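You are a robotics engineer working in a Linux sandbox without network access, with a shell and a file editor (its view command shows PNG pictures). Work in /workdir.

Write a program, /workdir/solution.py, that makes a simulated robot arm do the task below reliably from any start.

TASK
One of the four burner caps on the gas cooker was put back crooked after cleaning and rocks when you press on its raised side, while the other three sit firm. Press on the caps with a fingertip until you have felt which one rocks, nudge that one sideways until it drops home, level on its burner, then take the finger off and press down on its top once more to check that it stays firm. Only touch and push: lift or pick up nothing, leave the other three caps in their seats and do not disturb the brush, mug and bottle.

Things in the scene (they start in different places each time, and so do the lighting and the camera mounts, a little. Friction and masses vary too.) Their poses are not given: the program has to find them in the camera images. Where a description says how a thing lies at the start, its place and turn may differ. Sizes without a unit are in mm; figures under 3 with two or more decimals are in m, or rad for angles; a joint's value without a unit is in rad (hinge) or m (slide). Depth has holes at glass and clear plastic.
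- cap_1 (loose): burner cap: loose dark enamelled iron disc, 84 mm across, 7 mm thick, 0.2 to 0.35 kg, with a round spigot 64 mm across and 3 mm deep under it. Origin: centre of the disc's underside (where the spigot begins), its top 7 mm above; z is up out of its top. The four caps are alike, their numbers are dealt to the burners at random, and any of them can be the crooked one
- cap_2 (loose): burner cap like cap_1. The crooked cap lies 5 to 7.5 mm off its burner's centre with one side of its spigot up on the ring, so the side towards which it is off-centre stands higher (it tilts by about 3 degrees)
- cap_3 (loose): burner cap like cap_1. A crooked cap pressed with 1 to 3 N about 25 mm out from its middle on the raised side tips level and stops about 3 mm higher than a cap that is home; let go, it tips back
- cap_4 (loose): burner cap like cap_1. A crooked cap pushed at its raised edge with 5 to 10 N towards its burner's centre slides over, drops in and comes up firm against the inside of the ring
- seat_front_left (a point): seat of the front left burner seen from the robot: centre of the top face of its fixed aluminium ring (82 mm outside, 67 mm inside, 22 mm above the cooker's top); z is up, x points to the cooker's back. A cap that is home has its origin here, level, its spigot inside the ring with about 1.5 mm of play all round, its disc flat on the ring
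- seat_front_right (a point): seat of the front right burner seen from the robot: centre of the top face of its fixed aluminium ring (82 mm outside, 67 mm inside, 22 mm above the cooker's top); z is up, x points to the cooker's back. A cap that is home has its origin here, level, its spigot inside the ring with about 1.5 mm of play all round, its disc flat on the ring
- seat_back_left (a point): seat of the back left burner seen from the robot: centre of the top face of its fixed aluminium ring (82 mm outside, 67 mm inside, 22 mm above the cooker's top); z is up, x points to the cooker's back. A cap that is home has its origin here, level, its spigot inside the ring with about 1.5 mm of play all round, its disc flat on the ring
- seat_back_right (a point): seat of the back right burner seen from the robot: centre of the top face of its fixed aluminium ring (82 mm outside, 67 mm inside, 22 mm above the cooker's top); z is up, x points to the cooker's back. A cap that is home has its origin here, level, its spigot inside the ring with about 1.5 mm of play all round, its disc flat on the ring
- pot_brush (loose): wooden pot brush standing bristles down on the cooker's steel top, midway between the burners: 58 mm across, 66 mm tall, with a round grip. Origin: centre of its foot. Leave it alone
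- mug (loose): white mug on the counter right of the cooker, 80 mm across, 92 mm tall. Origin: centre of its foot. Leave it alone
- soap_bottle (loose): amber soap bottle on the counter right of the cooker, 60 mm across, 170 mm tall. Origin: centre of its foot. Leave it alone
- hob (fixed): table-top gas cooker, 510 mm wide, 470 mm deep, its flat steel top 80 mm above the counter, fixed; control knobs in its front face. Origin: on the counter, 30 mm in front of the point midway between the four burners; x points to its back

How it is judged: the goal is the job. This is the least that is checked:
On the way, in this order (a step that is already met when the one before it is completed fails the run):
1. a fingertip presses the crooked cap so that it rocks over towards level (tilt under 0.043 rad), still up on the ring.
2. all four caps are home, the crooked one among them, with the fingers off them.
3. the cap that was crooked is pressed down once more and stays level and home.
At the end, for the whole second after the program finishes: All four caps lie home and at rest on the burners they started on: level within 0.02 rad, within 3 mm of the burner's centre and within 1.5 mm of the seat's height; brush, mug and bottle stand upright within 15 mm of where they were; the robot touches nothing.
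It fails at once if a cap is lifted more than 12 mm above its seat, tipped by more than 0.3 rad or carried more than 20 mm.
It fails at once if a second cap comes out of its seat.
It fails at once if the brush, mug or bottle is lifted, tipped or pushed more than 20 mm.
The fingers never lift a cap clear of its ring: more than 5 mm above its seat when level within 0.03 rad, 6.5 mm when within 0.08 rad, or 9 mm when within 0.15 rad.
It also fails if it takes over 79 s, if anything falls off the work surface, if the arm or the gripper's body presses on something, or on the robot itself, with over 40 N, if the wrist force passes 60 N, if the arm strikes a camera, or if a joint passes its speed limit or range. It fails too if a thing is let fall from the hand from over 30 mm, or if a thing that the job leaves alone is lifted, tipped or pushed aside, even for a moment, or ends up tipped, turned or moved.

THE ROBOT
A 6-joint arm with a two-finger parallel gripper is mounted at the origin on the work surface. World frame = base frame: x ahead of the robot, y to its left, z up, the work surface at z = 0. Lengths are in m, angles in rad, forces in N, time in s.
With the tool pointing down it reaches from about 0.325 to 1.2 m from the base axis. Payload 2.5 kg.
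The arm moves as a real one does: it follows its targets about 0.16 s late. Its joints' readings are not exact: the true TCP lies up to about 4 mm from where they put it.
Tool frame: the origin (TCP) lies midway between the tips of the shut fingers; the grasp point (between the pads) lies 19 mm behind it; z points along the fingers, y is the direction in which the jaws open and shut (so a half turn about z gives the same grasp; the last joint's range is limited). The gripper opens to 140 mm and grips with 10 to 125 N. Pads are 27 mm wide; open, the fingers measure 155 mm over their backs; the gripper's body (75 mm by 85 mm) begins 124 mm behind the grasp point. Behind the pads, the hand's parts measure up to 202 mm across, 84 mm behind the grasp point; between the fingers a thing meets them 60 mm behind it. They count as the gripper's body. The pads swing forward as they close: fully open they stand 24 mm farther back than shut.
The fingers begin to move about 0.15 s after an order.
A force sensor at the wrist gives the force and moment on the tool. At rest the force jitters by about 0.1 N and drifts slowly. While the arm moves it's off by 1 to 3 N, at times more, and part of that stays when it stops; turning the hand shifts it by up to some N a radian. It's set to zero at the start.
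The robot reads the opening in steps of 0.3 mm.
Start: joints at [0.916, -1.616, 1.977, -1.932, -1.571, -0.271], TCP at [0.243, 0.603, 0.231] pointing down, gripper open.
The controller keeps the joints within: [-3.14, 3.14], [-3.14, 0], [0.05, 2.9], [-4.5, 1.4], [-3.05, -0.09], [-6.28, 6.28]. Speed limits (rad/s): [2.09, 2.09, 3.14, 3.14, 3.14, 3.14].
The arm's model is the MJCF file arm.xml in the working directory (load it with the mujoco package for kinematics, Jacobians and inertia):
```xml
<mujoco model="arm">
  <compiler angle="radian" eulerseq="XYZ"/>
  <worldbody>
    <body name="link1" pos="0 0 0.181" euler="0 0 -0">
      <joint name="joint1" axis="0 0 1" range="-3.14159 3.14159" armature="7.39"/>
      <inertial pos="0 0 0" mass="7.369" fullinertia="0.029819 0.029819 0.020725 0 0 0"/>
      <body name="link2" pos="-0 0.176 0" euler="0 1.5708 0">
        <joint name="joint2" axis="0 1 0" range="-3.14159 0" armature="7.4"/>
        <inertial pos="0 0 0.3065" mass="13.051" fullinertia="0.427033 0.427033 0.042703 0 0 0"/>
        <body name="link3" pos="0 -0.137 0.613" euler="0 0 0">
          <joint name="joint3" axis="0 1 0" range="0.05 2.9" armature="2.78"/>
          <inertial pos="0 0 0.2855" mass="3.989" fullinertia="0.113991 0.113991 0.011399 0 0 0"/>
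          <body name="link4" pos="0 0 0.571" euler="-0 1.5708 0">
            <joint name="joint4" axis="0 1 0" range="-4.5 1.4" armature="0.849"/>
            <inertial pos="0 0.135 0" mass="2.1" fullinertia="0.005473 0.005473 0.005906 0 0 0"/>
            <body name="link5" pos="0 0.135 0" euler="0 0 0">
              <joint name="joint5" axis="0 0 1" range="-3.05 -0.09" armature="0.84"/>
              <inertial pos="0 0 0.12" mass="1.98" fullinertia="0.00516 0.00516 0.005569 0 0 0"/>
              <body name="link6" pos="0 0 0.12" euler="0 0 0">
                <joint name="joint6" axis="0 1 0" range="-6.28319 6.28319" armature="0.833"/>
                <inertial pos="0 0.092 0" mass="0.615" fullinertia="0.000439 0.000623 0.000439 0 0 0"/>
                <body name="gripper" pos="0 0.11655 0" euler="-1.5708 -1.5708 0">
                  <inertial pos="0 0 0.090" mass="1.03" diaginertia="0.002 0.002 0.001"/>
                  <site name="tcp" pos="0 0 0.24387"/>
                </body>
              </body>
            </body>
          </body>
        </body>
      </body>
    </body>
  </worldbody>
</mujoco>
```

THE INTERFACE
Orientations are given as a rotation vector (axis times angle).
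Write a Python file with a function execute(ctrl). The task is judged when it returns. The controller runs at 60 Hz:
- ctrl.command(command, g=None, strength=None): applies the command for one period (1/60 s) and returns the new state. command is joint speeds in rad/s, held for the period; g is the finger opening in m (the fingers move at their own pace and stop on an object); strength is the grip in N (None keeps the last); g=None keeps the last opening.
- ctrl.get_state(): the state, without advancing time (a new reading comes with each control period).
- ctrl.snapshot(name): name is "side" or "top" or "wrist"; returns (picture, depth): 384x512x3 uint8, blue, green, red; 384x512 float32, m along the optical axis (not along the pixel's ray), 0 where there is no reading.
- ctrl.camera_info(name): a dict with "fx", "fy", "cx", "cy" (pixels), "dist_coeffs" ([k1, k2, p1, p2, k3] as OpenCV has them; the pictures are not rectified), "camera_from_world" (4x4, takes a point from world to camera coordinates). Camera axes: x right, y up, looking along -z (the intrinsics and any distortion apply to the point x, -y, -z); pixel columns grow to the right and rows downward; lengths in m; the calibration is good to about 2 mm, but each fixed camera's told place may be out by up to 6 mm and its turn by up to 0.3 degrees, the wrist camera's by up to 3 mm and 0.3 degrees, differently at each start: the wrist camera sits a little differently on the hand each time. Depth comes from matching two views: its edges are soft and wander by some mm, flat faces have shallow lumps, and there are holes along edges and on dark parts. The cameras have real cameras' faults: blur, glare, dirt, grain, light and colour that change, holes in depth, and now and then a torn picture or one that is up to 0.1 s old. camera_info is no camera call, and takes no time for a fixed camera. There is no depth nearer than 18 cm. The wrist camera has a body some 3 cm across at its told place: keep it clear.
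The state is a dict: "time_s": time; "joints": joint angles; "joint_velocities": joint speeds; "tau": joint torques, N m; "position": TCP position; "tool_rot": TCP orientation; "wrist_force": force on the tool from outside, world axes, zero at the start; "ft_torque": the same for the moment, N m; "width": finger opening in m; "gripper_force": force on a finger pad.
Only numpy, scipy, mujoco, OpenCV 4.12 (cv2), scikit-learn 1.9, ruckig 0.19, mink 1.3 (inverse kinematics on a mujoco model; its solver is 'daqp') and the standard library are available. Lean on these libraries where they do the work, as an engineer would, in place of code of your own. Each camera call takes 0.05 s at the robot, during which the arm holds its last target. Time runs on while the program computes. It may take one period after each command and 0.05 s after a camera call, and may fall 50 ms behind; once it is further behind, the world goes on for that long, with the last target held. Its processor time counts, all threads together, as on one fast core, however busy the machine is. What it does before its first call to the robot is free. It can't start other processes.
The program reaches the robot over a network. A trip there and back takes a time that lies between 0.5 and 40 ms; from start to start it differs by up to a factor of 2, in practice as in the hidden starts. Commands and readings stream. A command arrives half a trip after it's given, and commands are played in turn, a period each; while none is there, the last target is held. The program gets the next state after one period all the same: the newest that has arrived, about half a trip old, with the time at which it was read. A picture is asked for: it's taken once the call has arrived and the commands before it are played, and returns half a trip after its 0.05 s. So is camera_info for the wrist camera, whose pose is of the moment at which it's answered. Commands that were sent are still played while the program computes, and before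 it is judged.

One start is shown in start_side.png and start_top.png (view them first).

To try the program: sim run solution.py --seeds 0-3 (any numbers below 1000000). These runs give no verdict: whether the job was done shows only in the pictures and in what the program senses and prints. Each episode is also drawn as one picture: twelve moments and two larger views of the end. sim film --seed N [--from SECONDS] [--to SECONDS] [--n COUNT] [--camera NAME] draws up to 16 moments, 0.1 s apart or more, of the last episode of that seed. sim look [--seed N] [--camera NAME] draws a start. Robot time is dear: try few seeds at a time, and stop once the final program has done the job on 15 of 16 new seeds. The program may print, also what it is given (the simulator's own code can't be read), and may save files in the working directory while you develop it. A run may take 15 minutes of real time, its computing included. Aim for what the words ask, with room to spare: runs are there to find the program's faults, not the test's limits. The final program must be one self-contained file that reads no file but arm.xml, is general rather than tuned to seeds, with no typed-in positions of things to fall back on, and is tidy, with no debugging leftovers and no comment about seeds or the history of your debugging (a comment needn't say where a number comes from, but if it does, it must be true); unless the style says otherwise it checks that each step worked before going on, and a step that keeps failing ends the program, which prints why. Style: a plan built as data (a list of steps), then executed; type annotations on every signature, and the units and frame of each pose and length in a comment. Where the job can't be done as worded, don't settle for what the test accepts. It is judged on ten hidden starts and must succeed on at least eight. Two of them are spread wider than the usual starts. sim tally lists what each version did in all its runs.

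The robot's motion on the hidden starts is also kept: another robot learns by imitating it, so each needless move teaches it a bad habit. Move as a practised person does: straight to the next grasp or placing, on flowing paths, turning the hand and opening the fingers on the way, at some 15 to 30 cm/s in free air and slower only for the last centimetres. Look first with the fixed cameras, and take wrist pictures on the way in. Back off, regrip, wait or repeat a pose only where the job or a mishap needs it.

View /workdir/start_side.png

View /workdir/start_top.png

```bash
cd /workdir; ls -la; sim --help; sim run --help; sim film --help; sim look --help; nproc
```

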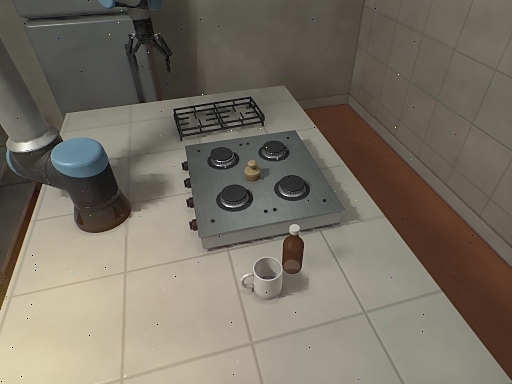

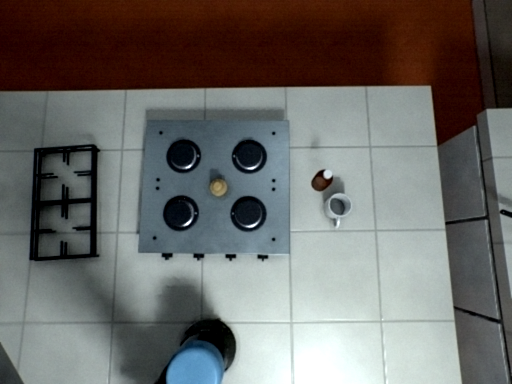

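```text
total 480
drwxr-xr-x  3 agent agent   4096 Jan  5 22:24 .
drwxr-xr-x 23 root  root    4096 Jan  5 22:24 ..
-rw-r--r--  1 agent agent   1916 Jan  1  1970 arm.xml
drwxr-xr-x  2 agent agent   4096 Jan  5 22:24 pics
-rw-r--r--  1 agent agent 237108 Jan  1  1970 start_side.png
-rw-r--r--  1 agent agent 235574 Jan  1  1970 start_top.png
usage: sim [-h] {run,look,film,tally} ...

positional arguments:
  {run,look,film,tally}

options:
  -h, --help            show this help message and exit
usage: sim run [-h] [--seeds SEEDS] [--film] program

positional arguments:
  program

options:
  -h, --help     show this help message and exit
  --seeds SEEDS
  --film
usage: sim film [-h] [--seed SEED] [--from START] [--to STOP] [--n N]
                [--camera CAMERA]

options:
  -h, --help       show this help message and exit
  --seed SEED
  --from START
  --to STOP
  --n N
  --camera CAMERA
usage: sim look [-h] [--seed SEED] [--camera CAMERA]

options:
  -h, --help       show this help message and exit
  --seed SEED
  --camera CAMERA
4
```

```bash
cd /workdir; sim look --seed 0 --camera wrist; sim look --seed 1; sim tally; ls pics; python -c "import matplotlib; print(matplotlib.__version__)"
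```

```bash
cd /workdir; mkdir -p data; cat > probe0.py <<'E'
import numpy as np, pickle, time
def execute(ctrl):
    d={'state':ctrl.get_state()}
    for n in ['top','side','wrist']:
        d[n]=[ctrl.snapshot(n) for _ in range(2)], ctrl.camera_info(n)
        print(n,d[n][1])
    print(d['state'], ctrl.get_state()['time_s'])
    pickle.dump(d,open('data/p0_%d.pkl'%int(time.time()*1000),'wb'))
E
sim run probe0.py --seeds 0-3; ls data pics
```

```text
picture: /workdir/pics/look_1.png
picture: /workdir/pics/look_2.png
no runs yet
look_1.png
look_2.png
Traceback (most recent call last):
  File "<string>", line 1, in <module>
    import matplotlib; print(matplotlib.__version__)
    ^^^^^^^^^^^^^^^^^
ModuleNotFoundError: No module named 'matplotlib'
```

```text
seed 0: ran (1.6 s)
  peaks (forces smoothed over 0.04 s; joint_speed as a share of its limit): {'wrist_N': 0.04, 'joint_speed': 0.0}
  printed:
    top {'fx': 338.336, 'fy': 338.336, 'cx': 255.5, 'cy': 191.5, 'dist_coeffs': array([-0.05,  0.06,  0.  ,  0.  ,  0.  ]), 'camera_from_world': array([[-0.0073121 , -0.99997164,  0.00180127, -0.17343526],
           [ 0.98715816, -0.00693092,  0.15959555, -0.53743394],
           [-0.15957854,  0.00294512,  0.98718084, -1.14400296],
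           [ 0.        ,  0.        ,  0.        ,  1.        ]])}
    side {'fx': 345.12, 'fy': 344.74666666666667, 'cx': 263.21733333333333, 'cy': 191.98, 'dist_coeffs': array([-5.457e-02,  6.415e-02,  2.800e-04, -1.000e-05, -2.073e-02]), 'camera_from_world': array([[ 0.96649416, -0.25661109,  0.00630805, -0.55815436],
           [ 0.16152676,  0.62710241,  0.76200503, -0.04211323],
           [-0.19949474, -0.73545449,  0.64754038, -1.21865318],
           [ 0.        ,  0.        ,  0.        ,  1.        ]])}
    wrist {'fx': 272.152, 'fy': 271.78400000000005, 'cx': 255.5, 'cy': 191.5, 'dist_coeffs': array([-0.19051,  0.02   ,  0.     ,  0.     ,  0.     ]), 'camera_from_world': array([[ 9.26957895e-01, -3.75165377e-01, -1.73484887e-05,
             1.15636096e-02],
           [ 3.65026378e-01,  9.01917152e-01, -2.30870515e-01,
            -6.02005916e-01],
           [ 8.66302707e-02,  2.14000914e-01,  9.72984483e-01,
            -6.10160398e-01],
           [ 0.00000000e+00,  0.00000000e+00,  0.00000000e+00,
             1.00000000e+00]])}
    {'time_s': 0.0, 'joints': array([ 0.91599883, -1.61630039,  1.97740209, -1.93189965, -1.57080037,
           -0.27100287]), 'joint_velocities': array([ 1.23487035e-03, -7.76025142e-04, -3.02268642e-03, -7.23792860e-04,
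           -2.24344232e-03, -8.12573677e-05]), 'tau': array([ 2.11988138e-03, -3.98121413e+01, -4.47524550e+01, -4.27167443e+00,
           -5.74527849e-03,  2.05733948e-03]), 'position': array([0.24339995, 0.6027212 , 0.23121245]), 'tool_rot': array([2.60433940e+00, 1.75698601e+00, 4.44110736e-06]), 'wrist_force': array([0., 0., 0.]), 'ft_torque': array([-3.69365339e-05, -5.19708832e-04,  3.14377277e-04]), 'gripper_force': 0.0, 'width': 0.13987999999999998} 0.3
seed 1: ran (1.6 s)
  peaks (forces smoothed over 0.04 s; joint_speed as a share of its limit): {'wrist_N': 0.04, 'joint_speed': 0.0}
  printed:
    top {'fx': 338.336, 'fy': 338.336, 'cx': 255.5, 'cy': 191.5, 'dist_coeffs': array([-0.05,  0.06,  0.  ,  0.  ,  0.  ]), 'camera_from_world': array([[-1.99094847e-02, -9.99793192e-01, -4.14564763e-03,
            -1.51499514e-01],
           [ 9.85562527e-01, -2.03230775e-02,  1.68087712e-01,
            -5.35601340e-01],
           [-1.68137202e-01, -7.39255223e-04,  9.85763326e-01,
            -1.16364821e+00],
           [ 0.00000000e+00,  0.00000000e+00,  0.00000000e+00,
             1.00000000e+00]])}
    side {'fx': 345.12, 'fy': 344.74666666666667, 'cx': 263.21733333333333, 'cy': 191.98, 'dist_coeffs': array([-5.457e-02,  6.415e-02,  2.800e-04, -1.000e-05, -2.073e-02]), 'camera_from_world': array([[ 0.96017159, -0.27860653, -0.02118775, -0.55113043],
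           [ 0.19845511,  0.62663051,  0.75362443, -0.06663294],
           [-0.19668779, -0.72781358,  0.6569637 , -1.21866376],
           [ 0.        ,  0.        ,  0.        ,  1.        ]])}
    wrist {'fx': 272.152, 'fy': 271.78400000000005, 'cx': 255.5, 'cy': 191.5, 'dist_coeffs': array([-0.19051,  0.02   ,  0.     ,  0.     ,  0.     ]), 'camera_from_world': array([[ 9.26957895e-01, -3.75165377e-01, -1.73484887e-05,
             1.15647375e-02],
           [ 3.65026378e-01,  9.01917152e-01, -2.30870515e-01,
            -6.02005586e-01],
           [ 8.66302707e-02,  2.14000914e-01,  9.72984483e-01,
            -6.10162158e-01],
           [ 0.00000000e+00,  0.00000000e+00,  0.00000000e+00,
             1.00000000e+00]])}
    {'time_s': 0.0, 'joints': array([ 0.9160002 , -1.61629914,  1.97740018, -1.93190102, -1.57079999,
           -0.27099925]), 'joint_velocities': array([-0.00073729,  0.00061421, -0.00260206,  0.00034445,  0.00324448,
            0.00240716]), 'tau': array([ 3.21545854e-03, -3.98187663e+01, -4.47499545e+01, -4.27092415e+00,
           -1.62461102e-04,  4.74120389e-03]), 'position': array([0.24340001, 0.60272291, 0.23121308]), 'tool_rot': array([2.60434221e+00, 1.75698364e+00, 7.25843380e-06]), 'wrist_force': array([0., 0., 0.]), 'ft_torque': array([0.00602372, 0.00401558, 0.0022698 ]), 'gripper_force': 0.0, 'width': 0.13987999999999998} 0.3
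seed 2: ran (1.6 s)
  peaks (forces smoothed over 0.04 s; joint_speed as a share of its limit): {'wrist_N': 0.04, 'joint_speed': 0.0}
  printed:
    top {'fx': 338.336, 'fy': 338.336, 'cx': 255.5, 'cy': 191.5, 'dist_coeffs': array([-0.05,  0.06,  0.  ,  0.  ,  0.  ]), 'camera_from_world': array([[ 0.01443256, -0.99952262,  0.02731741, -0.18502702],
           [ 0.98641809,  0.01870327,  0.16318561, -0.5359097 ],
           [-0.16361863,  0.0245912 ,  0.98621712, -1.16534567],
           [ 0.        ,  0.        ,  0.        ,  1.        ]])}
    side {'fx': 345.12, 'fy': 344.74666666666667, 'cx': 263.21733333333333, 'cy': 191.98, 'dist_coeffs': array([-5.457e-02,  6.415e-02,  2.800e-04, -1.000e-05, -2.073e-02]), 'camera_from_world': array([[ 0.96117663, -0.27571987,  0.01086502, -0.57101948],
           [ 0.17782188,  0.64904579,  0.73967489, -0.04427564],
           [-0.21099496, -0.70902617,  0.67287667, -1.22156082],
           [ 0.        ,  0.        ,  0.        ,  1.        ]])}
    wrist {'fx': 272.152, 'fy': 271.78400000000005, 'cx': 255.5, 'cy': 191.5, 'dist_coeffs': array([-0.19051,  0.02   ,  0.     ,  0.     ,  0.     ]), 'camera_from_world': array([[ 9.26957895e-01, -3.75165377e-01, -1.73484887e-05,
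             1.15631937e-02],
           [ 3.65026378e-01,  9.01917152e-01, -2.30870515e-01,
            -6.02001856e-01],
           [ 8.66302707e-02,  2.14000914e-01,  9.72984483e-01,
            -6.10164721e-01],
           [ 0.00000000e+00,  0.00000000e+00,  0.00000000e+00,
             1.00000000e+00]])}
    {'time_s': 0.0, 'joints': array([ 0.91600205, -1.61629909,  1.97740106, -1.93189978, -1.57080148,
           -0.27099815]), 'joint_velocities': array([-0.00109294, -0.00116638,  0.00164687,  0.00149212,  0.00186259,
           -0.00217828]), 'tau': array([ 2.13803076e-03, -3.98232196e+01, -4.47526524e+01, -4.27177515e+00,
           -5.28685429e-03, -3.60275988e-03]), 'position': array([0.24339875, 0.60272229, 0.23121232]), 'tool_rot': array([2.60433982e+00, 1.75698343e+00, 4.77445424e-06]), 'wrist_force': array([0., 0., 0.]), 'ft_torque': array([-9.24709499e-05,  8.75115041e-04,  6.59918522e-04]), 'gripper_force': 0.0, 'width': 0.13987999999999998} 0.3
seed 3: ran (1.6 s)
  peaks (forces smoothed over 0.04 s; joint_speed as a share of its limit): {'wrist_N': 0.04, 'joint_speed': 0.0}
  printed:
    top {'fx': 338.336, 'fy': 338.336, 'cx': 255.5, 'cy': 191.5, 'dist_coeffs': array([-0.05,  0.06,  0.  ,  0.  ,  0.  ]), 'camera_from_world': array([[ 0.02322784, -0.99970499, -0.00709891, -0.16240123],
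           [ 0.99077207,  0.02207067,  0.13372955, -0.51298248],
           [-0.13353342, -0.01013965,  0.99099244, -1.18593575],
           [ 0.        ,  0.        ,  0.        ,  1.        ]])}
    side {'fx': 345.12, 'fy': 344.74666666666667, 'cx': 263.21733333333333, 'cy': 191.98, 'dist_coeffs': array([-5.457e-02,  6.415e-02,  2.800e-04, -1.000e-05, -2.073e-02]), 'camera_from_world': array([[ 0.96258859, -0.27080214,  0.0094555 , -0.54780136],
           [ 0.17016823,  0.63129645,  0.7566423 , -0.04816595],
           [-0.21086957, -0.72672622,  0.65376068, -1.19892484],
           [ 0.        ,  0.        ,  0.        ,  1.        ]])}
    wrist {'fx': 272.152, 'fy': 271.78400000000005, 'cx': 255.5, 'cy': 191.5, 'dist_coeffs': array([-0.19051,  0.02   ,  0.     ,  0.     ,  0.     ]), 'camera_from_world': array([[ 9.26957895e-01, -3.75165377e-01, -1.73484887e-05,
             1.15633045e-02],
           [ 3.65026378e-01,  9.01917152e-01, -2.30870515e-01,
            -6.02005001e-01],
           [ 8.66302707e-02,  2.14000914e-01,  9.72984483e-01,
            -6.10161111e-01],
           [ 0.00000000e+00,  0.00000000e+00,  0.00000000e+00,
             1.00000000e+00]])}
    {'time_s': 0.0, 'joints': array([ 0.91600072, -1.61629934,  1.97739969, -1.93189994, -1.57079814,
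           -0.27099997]), 'joint_velocities': array([-0.0015626 ,  0.00153641,  0.0001454 ,  0.00205983, -0.00042886,
           -0.00150855]), 'tau': array([-2.09045126e-03, -3.98307017e+01, -4.47537906e+01, -4.26610713e+00,
           -2.90279850e-03, -6.88031823e-04]), 'position': array([0.24339909, 0.60272334, 0.23121339]), 'tool_rot': array([2.60434247e+00, 1.75698616e+00, 5.75306209e-06]), 'wrist_force': array([0., 0., 0.]), 'ft_torque': array([-0.00474214,  0.00074275,  0.00361505]), 'gripper_force': 0.0, 'width': 0.13987999999999998} 0.3
4 run
data:
p0_1799187944303.pkl
p0_1799187944347.pkl
p0_1799187945056.pkl
p0_1799187945347.pkl

pics:
look_1.png
look_2.png
```

View /workdir/pics/look_1.png

View /workdir/pics/look_2.png

```bash
cd /workdir; cat > util.py <<'E'
import numpy as np, cv2, pickle, glob
def K(i): return np.array([[i['fx'],0,i['cx']],[0,i['fy'],i['cy']],[0,0,1.]])
def cloud(depth,i):
    v,u=np.mgrid[:384,:512]
    n=cv2.undistortPointsIter(np.stack([u,v],-1).reshape(-1,1,2).astype(np.float64),K(i),np.array(i['dist_coeffs']),None,None,(3,20,1e-6)).reshape(384,512,2)
    pc=np.stack([n[...,0]*depth,-n[...,1]*depth,-depth],-1)
    T=np.linalg.inv(i['camera_from_world'])
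    return pc@T[:3,:3].T+T[:3,3]
def project(P,i):
    T=i['camera_from_world']; pc=(P@T[:3,:3].T+T[:3,3])*[1,-1,-1]
    return cv2.projectPoints(pc.reshape(-1,1,3),np.zeros(3),np.zeros(3),K(i),np.array(i['dist_coeffs']))[0].reshape(P.shape[:-1]+(2,))
E
cat > a.py <<'E'
from util import *
from scipy.spatial.transform import Rotation as R
rows=[]
for f in sorted(glob.glob('data/p0*')):
    d=pickle.load(open(f,'rb'))
    r=[]
    for n in ['top','side']:
        (im,dep),i=d[n][0][0],d[n][1]
        P=cloud(dep,i)
        h=cv2.applyColorMap(np.clip((P[...,2]-0.05)/0.08*255,0,255).astype(np.uint8),cv2.COLORMAP_JET); h[dep==0]=0
        r+=[cv2.resize(x[80:300,100:380],None,fx=1.6,fy=1.6) for x in (im,h)]
    rows.append(np.hstack(r))
    s=d['state']; Tt=np.eye(4); Tt[:3,:3]=R.from_rotvec(s['tool_rot']).as_matrix(); Tt[:3,3]=s['position']
    print(np.round(np.linalg.inv(Tt)@np.linalg.inv(d['wrist'][1]['camera_from_world']),4)); print(Tt.round(3))
cv2.imwrite('pics/a.png',np.vstack(rows))
E
python a.py
```

View /workdir/pics/a.png

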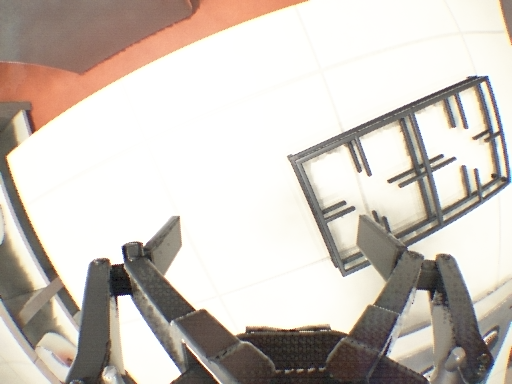

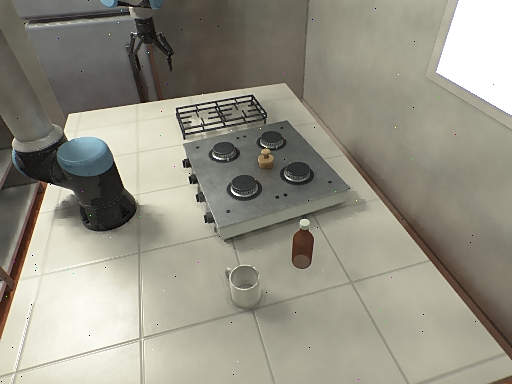

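```text
[[-8.000e-04  9.730e-01  2.309e-01  7.660e-02]
 [ 1.000e+00  8.000e-04  2.000e-04 -1.100e-02]
 [ 0.000e+00  2.309e-01 -9.730e-01 -2.235e-01]
 [ 0.000e+00  0.000e+00  0.000e+00  1.000e+00]]
[[ 0.374  0.927  0.     0.243]
 [ 0.927 -0.374 -0.     0.603]
 [ 0.     0.    -1.     0.231]
 [ 0.     0.     0.     1.   ]]
[[-8.000e-04  9.730e-01  2.309e-01  7.660e-02]
 [ 1.000e+00  8.000e-04  2.000e-04 -1.100e-02]
 [ 0.000e+00  2.309e-01 -9.730e-01 -2.235e-01]
 [ 0.000e+00  0.000e+00  0.000e+00  1.000e+00]]
[[ 0.374  0.927  0.     0.243]
 [ 0.927 -0.374  0.     0.603]
 [ 0.     0.    -1.     0.231]
 [ 0.     0.     0.     1.   ]]
[[-8.000e-04  9.730e-01  2.309e-01  7.660e-02]
 [ 1.000e+00  8.000e-04  2.000e-04 -1.100e-02]
 [ 0.000e+00  2.309e-01 -9.730e-01 -2.235e-01]
 [ 0.000e+00  0.000e+00  0.000e+00  1.000e+00]]
[[ 0.374  0.927  0.     0.243]
 [ 0.927 -0.374 -0.     0.603]
 [ 0.     0.    -1.     0.231]
 [ 0.     0.     0.     1.   ]]
[[-8.000e-04  9.730e-01  2.309e-01  7.660e-02]
 [ 1.000e+00  8.000e-04  2.000e-04 -1.100e-02]
 [ 0.000e+00  2.309e-01 -9.730e-01 -2.235e-01]
 [ 0.000e+00  0.000e+00  0.000e+00  1.000e+00]]
[[ 0.374  0.927  0.     0.243]
 [ 0.927 -0.374  0.     0.603]
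 [ 0.     0.    -1.     0.231]
 [ 0.     0.     0.     1.   ]]
```

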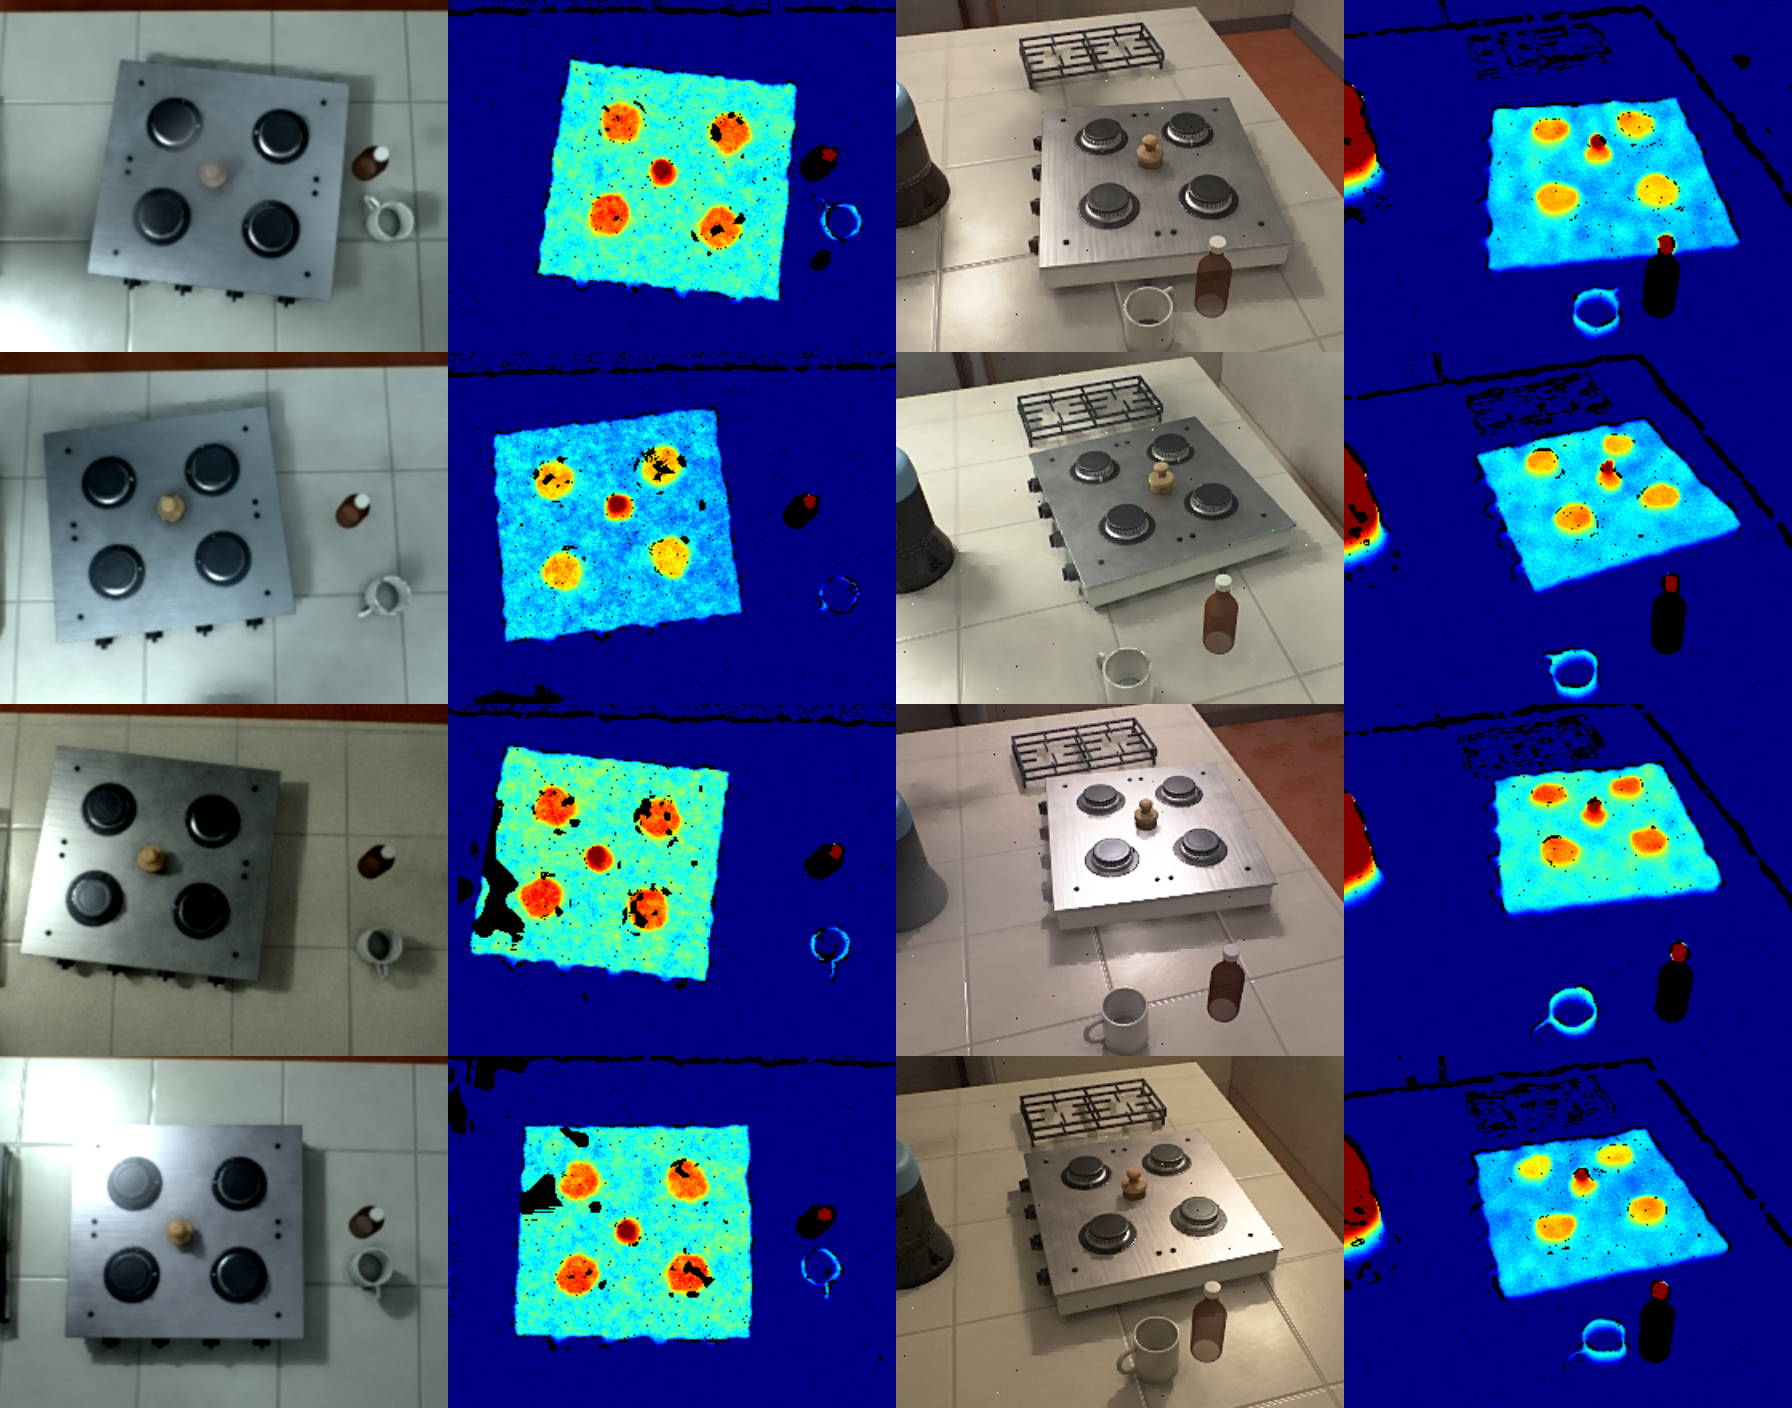

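```bash
cd /workdir; cat > base.py <<'E'
import numpy as np, cv2, mujoco, pickle, time, itertools
from scipy.spatial.transform import Rotation
from scipy import ndimage
DT=1/60
def K(i): return np.array([[i['fx'],0,i['cx']],[0,i['fy'],i['cy']],[0,0,1.]])
def cloud(depth,i):
    v,u=np.mgrid[:384,:512]
    n=cv2.undistortPoints(np.stack([u,v],-1).reshape(-1,1,2).astype(np.float64),K(i),np.array(i['dist_coeffs'])).reshape(384,512,2)
    pc=np.stack([n[...,0]*depth,-n[...,1]*depth,-depth],-1)
    T=np.linalg.inv(i['camera_from_world'])
    return pc@T[:3,:3].T+T[:3,3]
def coarse(dep,i):
    P=cloud(dep,i); ok=dep>0
    m=ok&(abs(P[...,2]-0.08)<0.018)&(np.hypot(P[...,0],P[...,1])>0.15)
    m=cv2.morphologyEx(m.astype(np.uint8),cv2.MORPH_OPEN,np.ones((3,3)))
    n,l,st,_=cv2.connectedComponentsWithStats(m); m=l==1+np.argmax(st[1:,4])
    Q=P[m]; 
    for _ in range(3):
        A=np.c_[Q[:,:2],np.ones(len(Q))]; c=np.linalg.lstsq(A,Q[:,2],rcond=None)[0]; Q=Q[abs(A@c-Q[:,2])<0.007]
    h=P[...,2]-P[...,0]*c[0]-P[...,1]*c[1]-c[2]
    hull=np.zeros(m.shape,np.uint8); cv2.fillConvexPoly(hull,cv2.convexHull(cv2.findNonZero(m.astype(np.uint8))),1)
    n,l,st,_=cv2.connectedComponentsWithStats((ok&(hull>0)&(h>0.018)).astype(np.uint8))
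    out=[]
    for k in range(1,n):
        if st[k,4]>120 and np.percentile(h[l==k],90)<0.042:
            out.append(cv2.minEnclosingCircle(P[l==k][:,:2].astype(np.float32))[0])
    return np.array(out),c,cv2.minAreaRect(Q[:,:2].astype(np.float32))
def rot(yaw): 
    c,s=np.cos(yaw),np.sin(yaw); return np.array([[c,s,0],[s,-c,0],[0,0,-1.]])
class Arm:
    def __init__(s,ctrl):
        s.m=mujoco.MjModel.from_xml_path('arm.xml'); s.d=mujoco.MjData(s.m); s.ctrl=ctrl
        s.st=ctrl.get_state(); s.q=s.st['joints'].copy(); p,R=s.fk(s.q); s.pose=np.r_[p,np.arctan2(R[1,0],R[0,0])]; s.log=[]
    def fk(s,q):
        s.d.qpos[:]=q; mujoco.mj_kinematics(s.m,s.d); mujoco.mj_comPos(s.m,s.d); return s.d.site_xpos[0].copy(),s.d.site_xmat[0].reshape(3,3).copy()
    def step(s,pose):
        q=s.q.copy(); J=np.zeros((6,6))
        for _ in range(2):
            p,R=s.fk(q); mujoco.mj_jacSite(s.m,s.d,J[:3],J[3:],0)
            q+=np.linalg.solve(J,np.r_[pose[:3]-p,Rotation.from_matrix(rot(pose[3])@R.T).as_rotvec()])
        s.st=s.ctrl.command((q-s.q)/DT,g=0.0,strength=60); s.q=q; s.pose=np.array(pose,float)
        s.log.append(np.r_[s.st['time_s'],s.pose,s.st['position'],s.st['wrist_force'],s.st['ft_torque'],s.st['width'],s.st['gripper_force']])
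    def move(s,goal,v=0.3):
        a=s.pose.copy(); goal=np.array(goal); T=max(0.5,1.5*np.linalg.norm(goal[:3]-a[:3])/v,abs(goal[3]-a[3])); n=int(T*60)
        for k in range(1,n+1):
            u=k/n; s.step(a+(goal-a)*(10*u**3-15*u**4+6*u**5))
    def hold(s,t):
        for _ in range(int(t*60)): s.step(s.pose)
E
cat > a.py <<'E'
from base import *
import glob
np.set_printoptions(precision=4,suppress=True)
for f in sorted(glob.glob('data/p0*')):
    d=pickle.load(open(f,'rb'))
    for n in ['top','side']:
        o,c,r=coarse(d[n][0][0][1],d[n][1]); o=o[np.argsort(np.arctan2(*(o-o.mean(0)).T))]
        print(n,o.ravel(),np.linalg.norm(o-np.roll(o,1,0),axis=1),c,np.r_[r[0],r[1],r[2]])
E
python a.py
cat base.py > probe1.py; cat >> probe1.py <<'E'
def execute(ctrl):
    arm=Arm(ctrl); D={}
    for n in ['top','side']: D[n]=(ctrl.snapshot(n),ctrl.camera_info(n))
    o,c,r=coarse(D['top'][0][1],D['top'][1])
    if len(o)!=4: o,c,r=coarse(D['side'][0][1],D['side'][1])
    o=o[np.argsort(np.arctan2(*(o-o.mean(0)).T))]; D['caps']=o; D['w']=[]
    m=o.mean(0)
    for g in [[m[0]-0.04,m[1]+0.11,0.23,0],[m[0]-0.05,m[1],0.22,0]]+[[x-0.03,y,0.16,0] for x,y in o]:
        arm.move(g,0.4); arm.hold(0.3); D['w'].append((ctrl.snapshot('wrist'),ctrl.camera_info('wrist'),ctrl.get_state()))
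    D['log']=np.array(arm.log)
    f='data/p1_%.3f_%.3f.pkl'%tuple(m); print(f)
    pickle.dump(D,open(f,'wb'))
E
sim run probe1.py --seeds 0-3
```

```text
top [ 0.4265 -0.2209  0.4549  0.0064  0.6512 -0.0183  0.6223 -0.2471] [0.1976 0.2291 0.1978 0.2307] [0.0006 0.0017 0.0835] [ 0.5355 -0.1183  0.5087  0.4711 82.9659]
side [ 0.4165 -0.2163  0.4524  0.0113  0.637  -0.0075  0.6189 -0.2387] [0.2037 0.2305 0.1856 0.2318] [-0.0041  0.007   0.08  ] [ 0.5314 -0.1165  0.5181  0.4689 82.6449]
top [ 0.4676 -0.1012  0.4412  0.1268  0.6421  0.1465  0.6717 -0.0866] [0.2047 0.2295 0.2018 0.2349] [-0.0016  0.0072  0.0761] [0.5529 0.0208 0.4716 0.5111 6.4156]
side [ 0.4728 -0.1154  0.4471  0.1132  0.6401  0.136   0.6709 -0.0957] [0.1991 0.23   0.1943 0.2337] [-0.0035  0.0021  0.0793] [0.5617 0.0082 0.4715 0.5137 5.8491]
top [ 0.4707 -0.0703  0.4944  0.1553  0.6916  0.1373  0.6706 -0.0919] [0.2011 0.2269 0.198  0.2301] [0.0039 0.0014 0.0829] [ 0.5801  0.0335  0.5087  0.4712 84.6531]
side [ 0.4699 -0.0645  0.49    0.1622  0.6902  0.1458  0.6693 -0.0838] [0.2004 0.2276 0.2008 0.2306] [0.0017 0.0027 0.0814] [ 0.5777  0.0353  0.5212  0.4644 85.2237]
top [ 0.4253 -0.133   0.4153  0.1005  0.619   0.1069  0.6249 -0.1278] [0.1996 0.2338 0.2038 0.2348] [-0.     -0.0041  0.0831] [ 0.5179 -0.014   0.4691  0.5066  1.0071]
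side [ 0.4277 -0.1258  0.4317  0.1048  0.6219  0.1106  0.6259 -0.1193] [0.1983 0.2307 0.1903 0.2299] [ 0.0003 -0.0052  0.0751] [ 0.5223 -0.0098  0.4665  0.5139  1.1957]
seed 0: ran (9.52 s, 0.05 s of it while the program computed)
  peaks (forces smoothed over 0.04 s; joint_speed as a share of its limit): {'wrist_N': 3.18, 'joint_speed': 0.53}
  printed:
    data/p1_0.539_-0.120.pkl
seed 1: ran (9.12 s, 0.05 s of it while the program computed)
  peaks (forces smoothed over 0.04 s; joint_speed as a share of its limit): {'wrist_N': 3.11, 'joint_speed': 0.51}
  printed:
    data/p1_0.556_0.021.pkl
seed 2: ran (9.04 s)
  peaks (forces smoothed over 0.04 s; joint_speed as a share of its limit): {'wrist_N': 3.21, 'joint_speed': 0.51}
  printed:
    data/p1_0.582_0.033.pkl
seed 3: ran (9.19 s, 0.05 s of it while the program computed)
  peaks (forces smoothed over 0.04 s; joint_speed as a share of its limit): {'wrist_N': 3.14, 'joint_speed': 0.55}
  printed:
    data/p1_0.521_-0.013.pkl
seed 0 drawn, picture: /workdir/pics/film_8_0.png
seed 1 drawn, picture: /workdir/pics/film_8_1.png
seed 2 drawn, picture: /workdir/pics/film_8_2.png
seed 3 drawn, picture: /workdir/pics/film_8_3.png
4 run
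```

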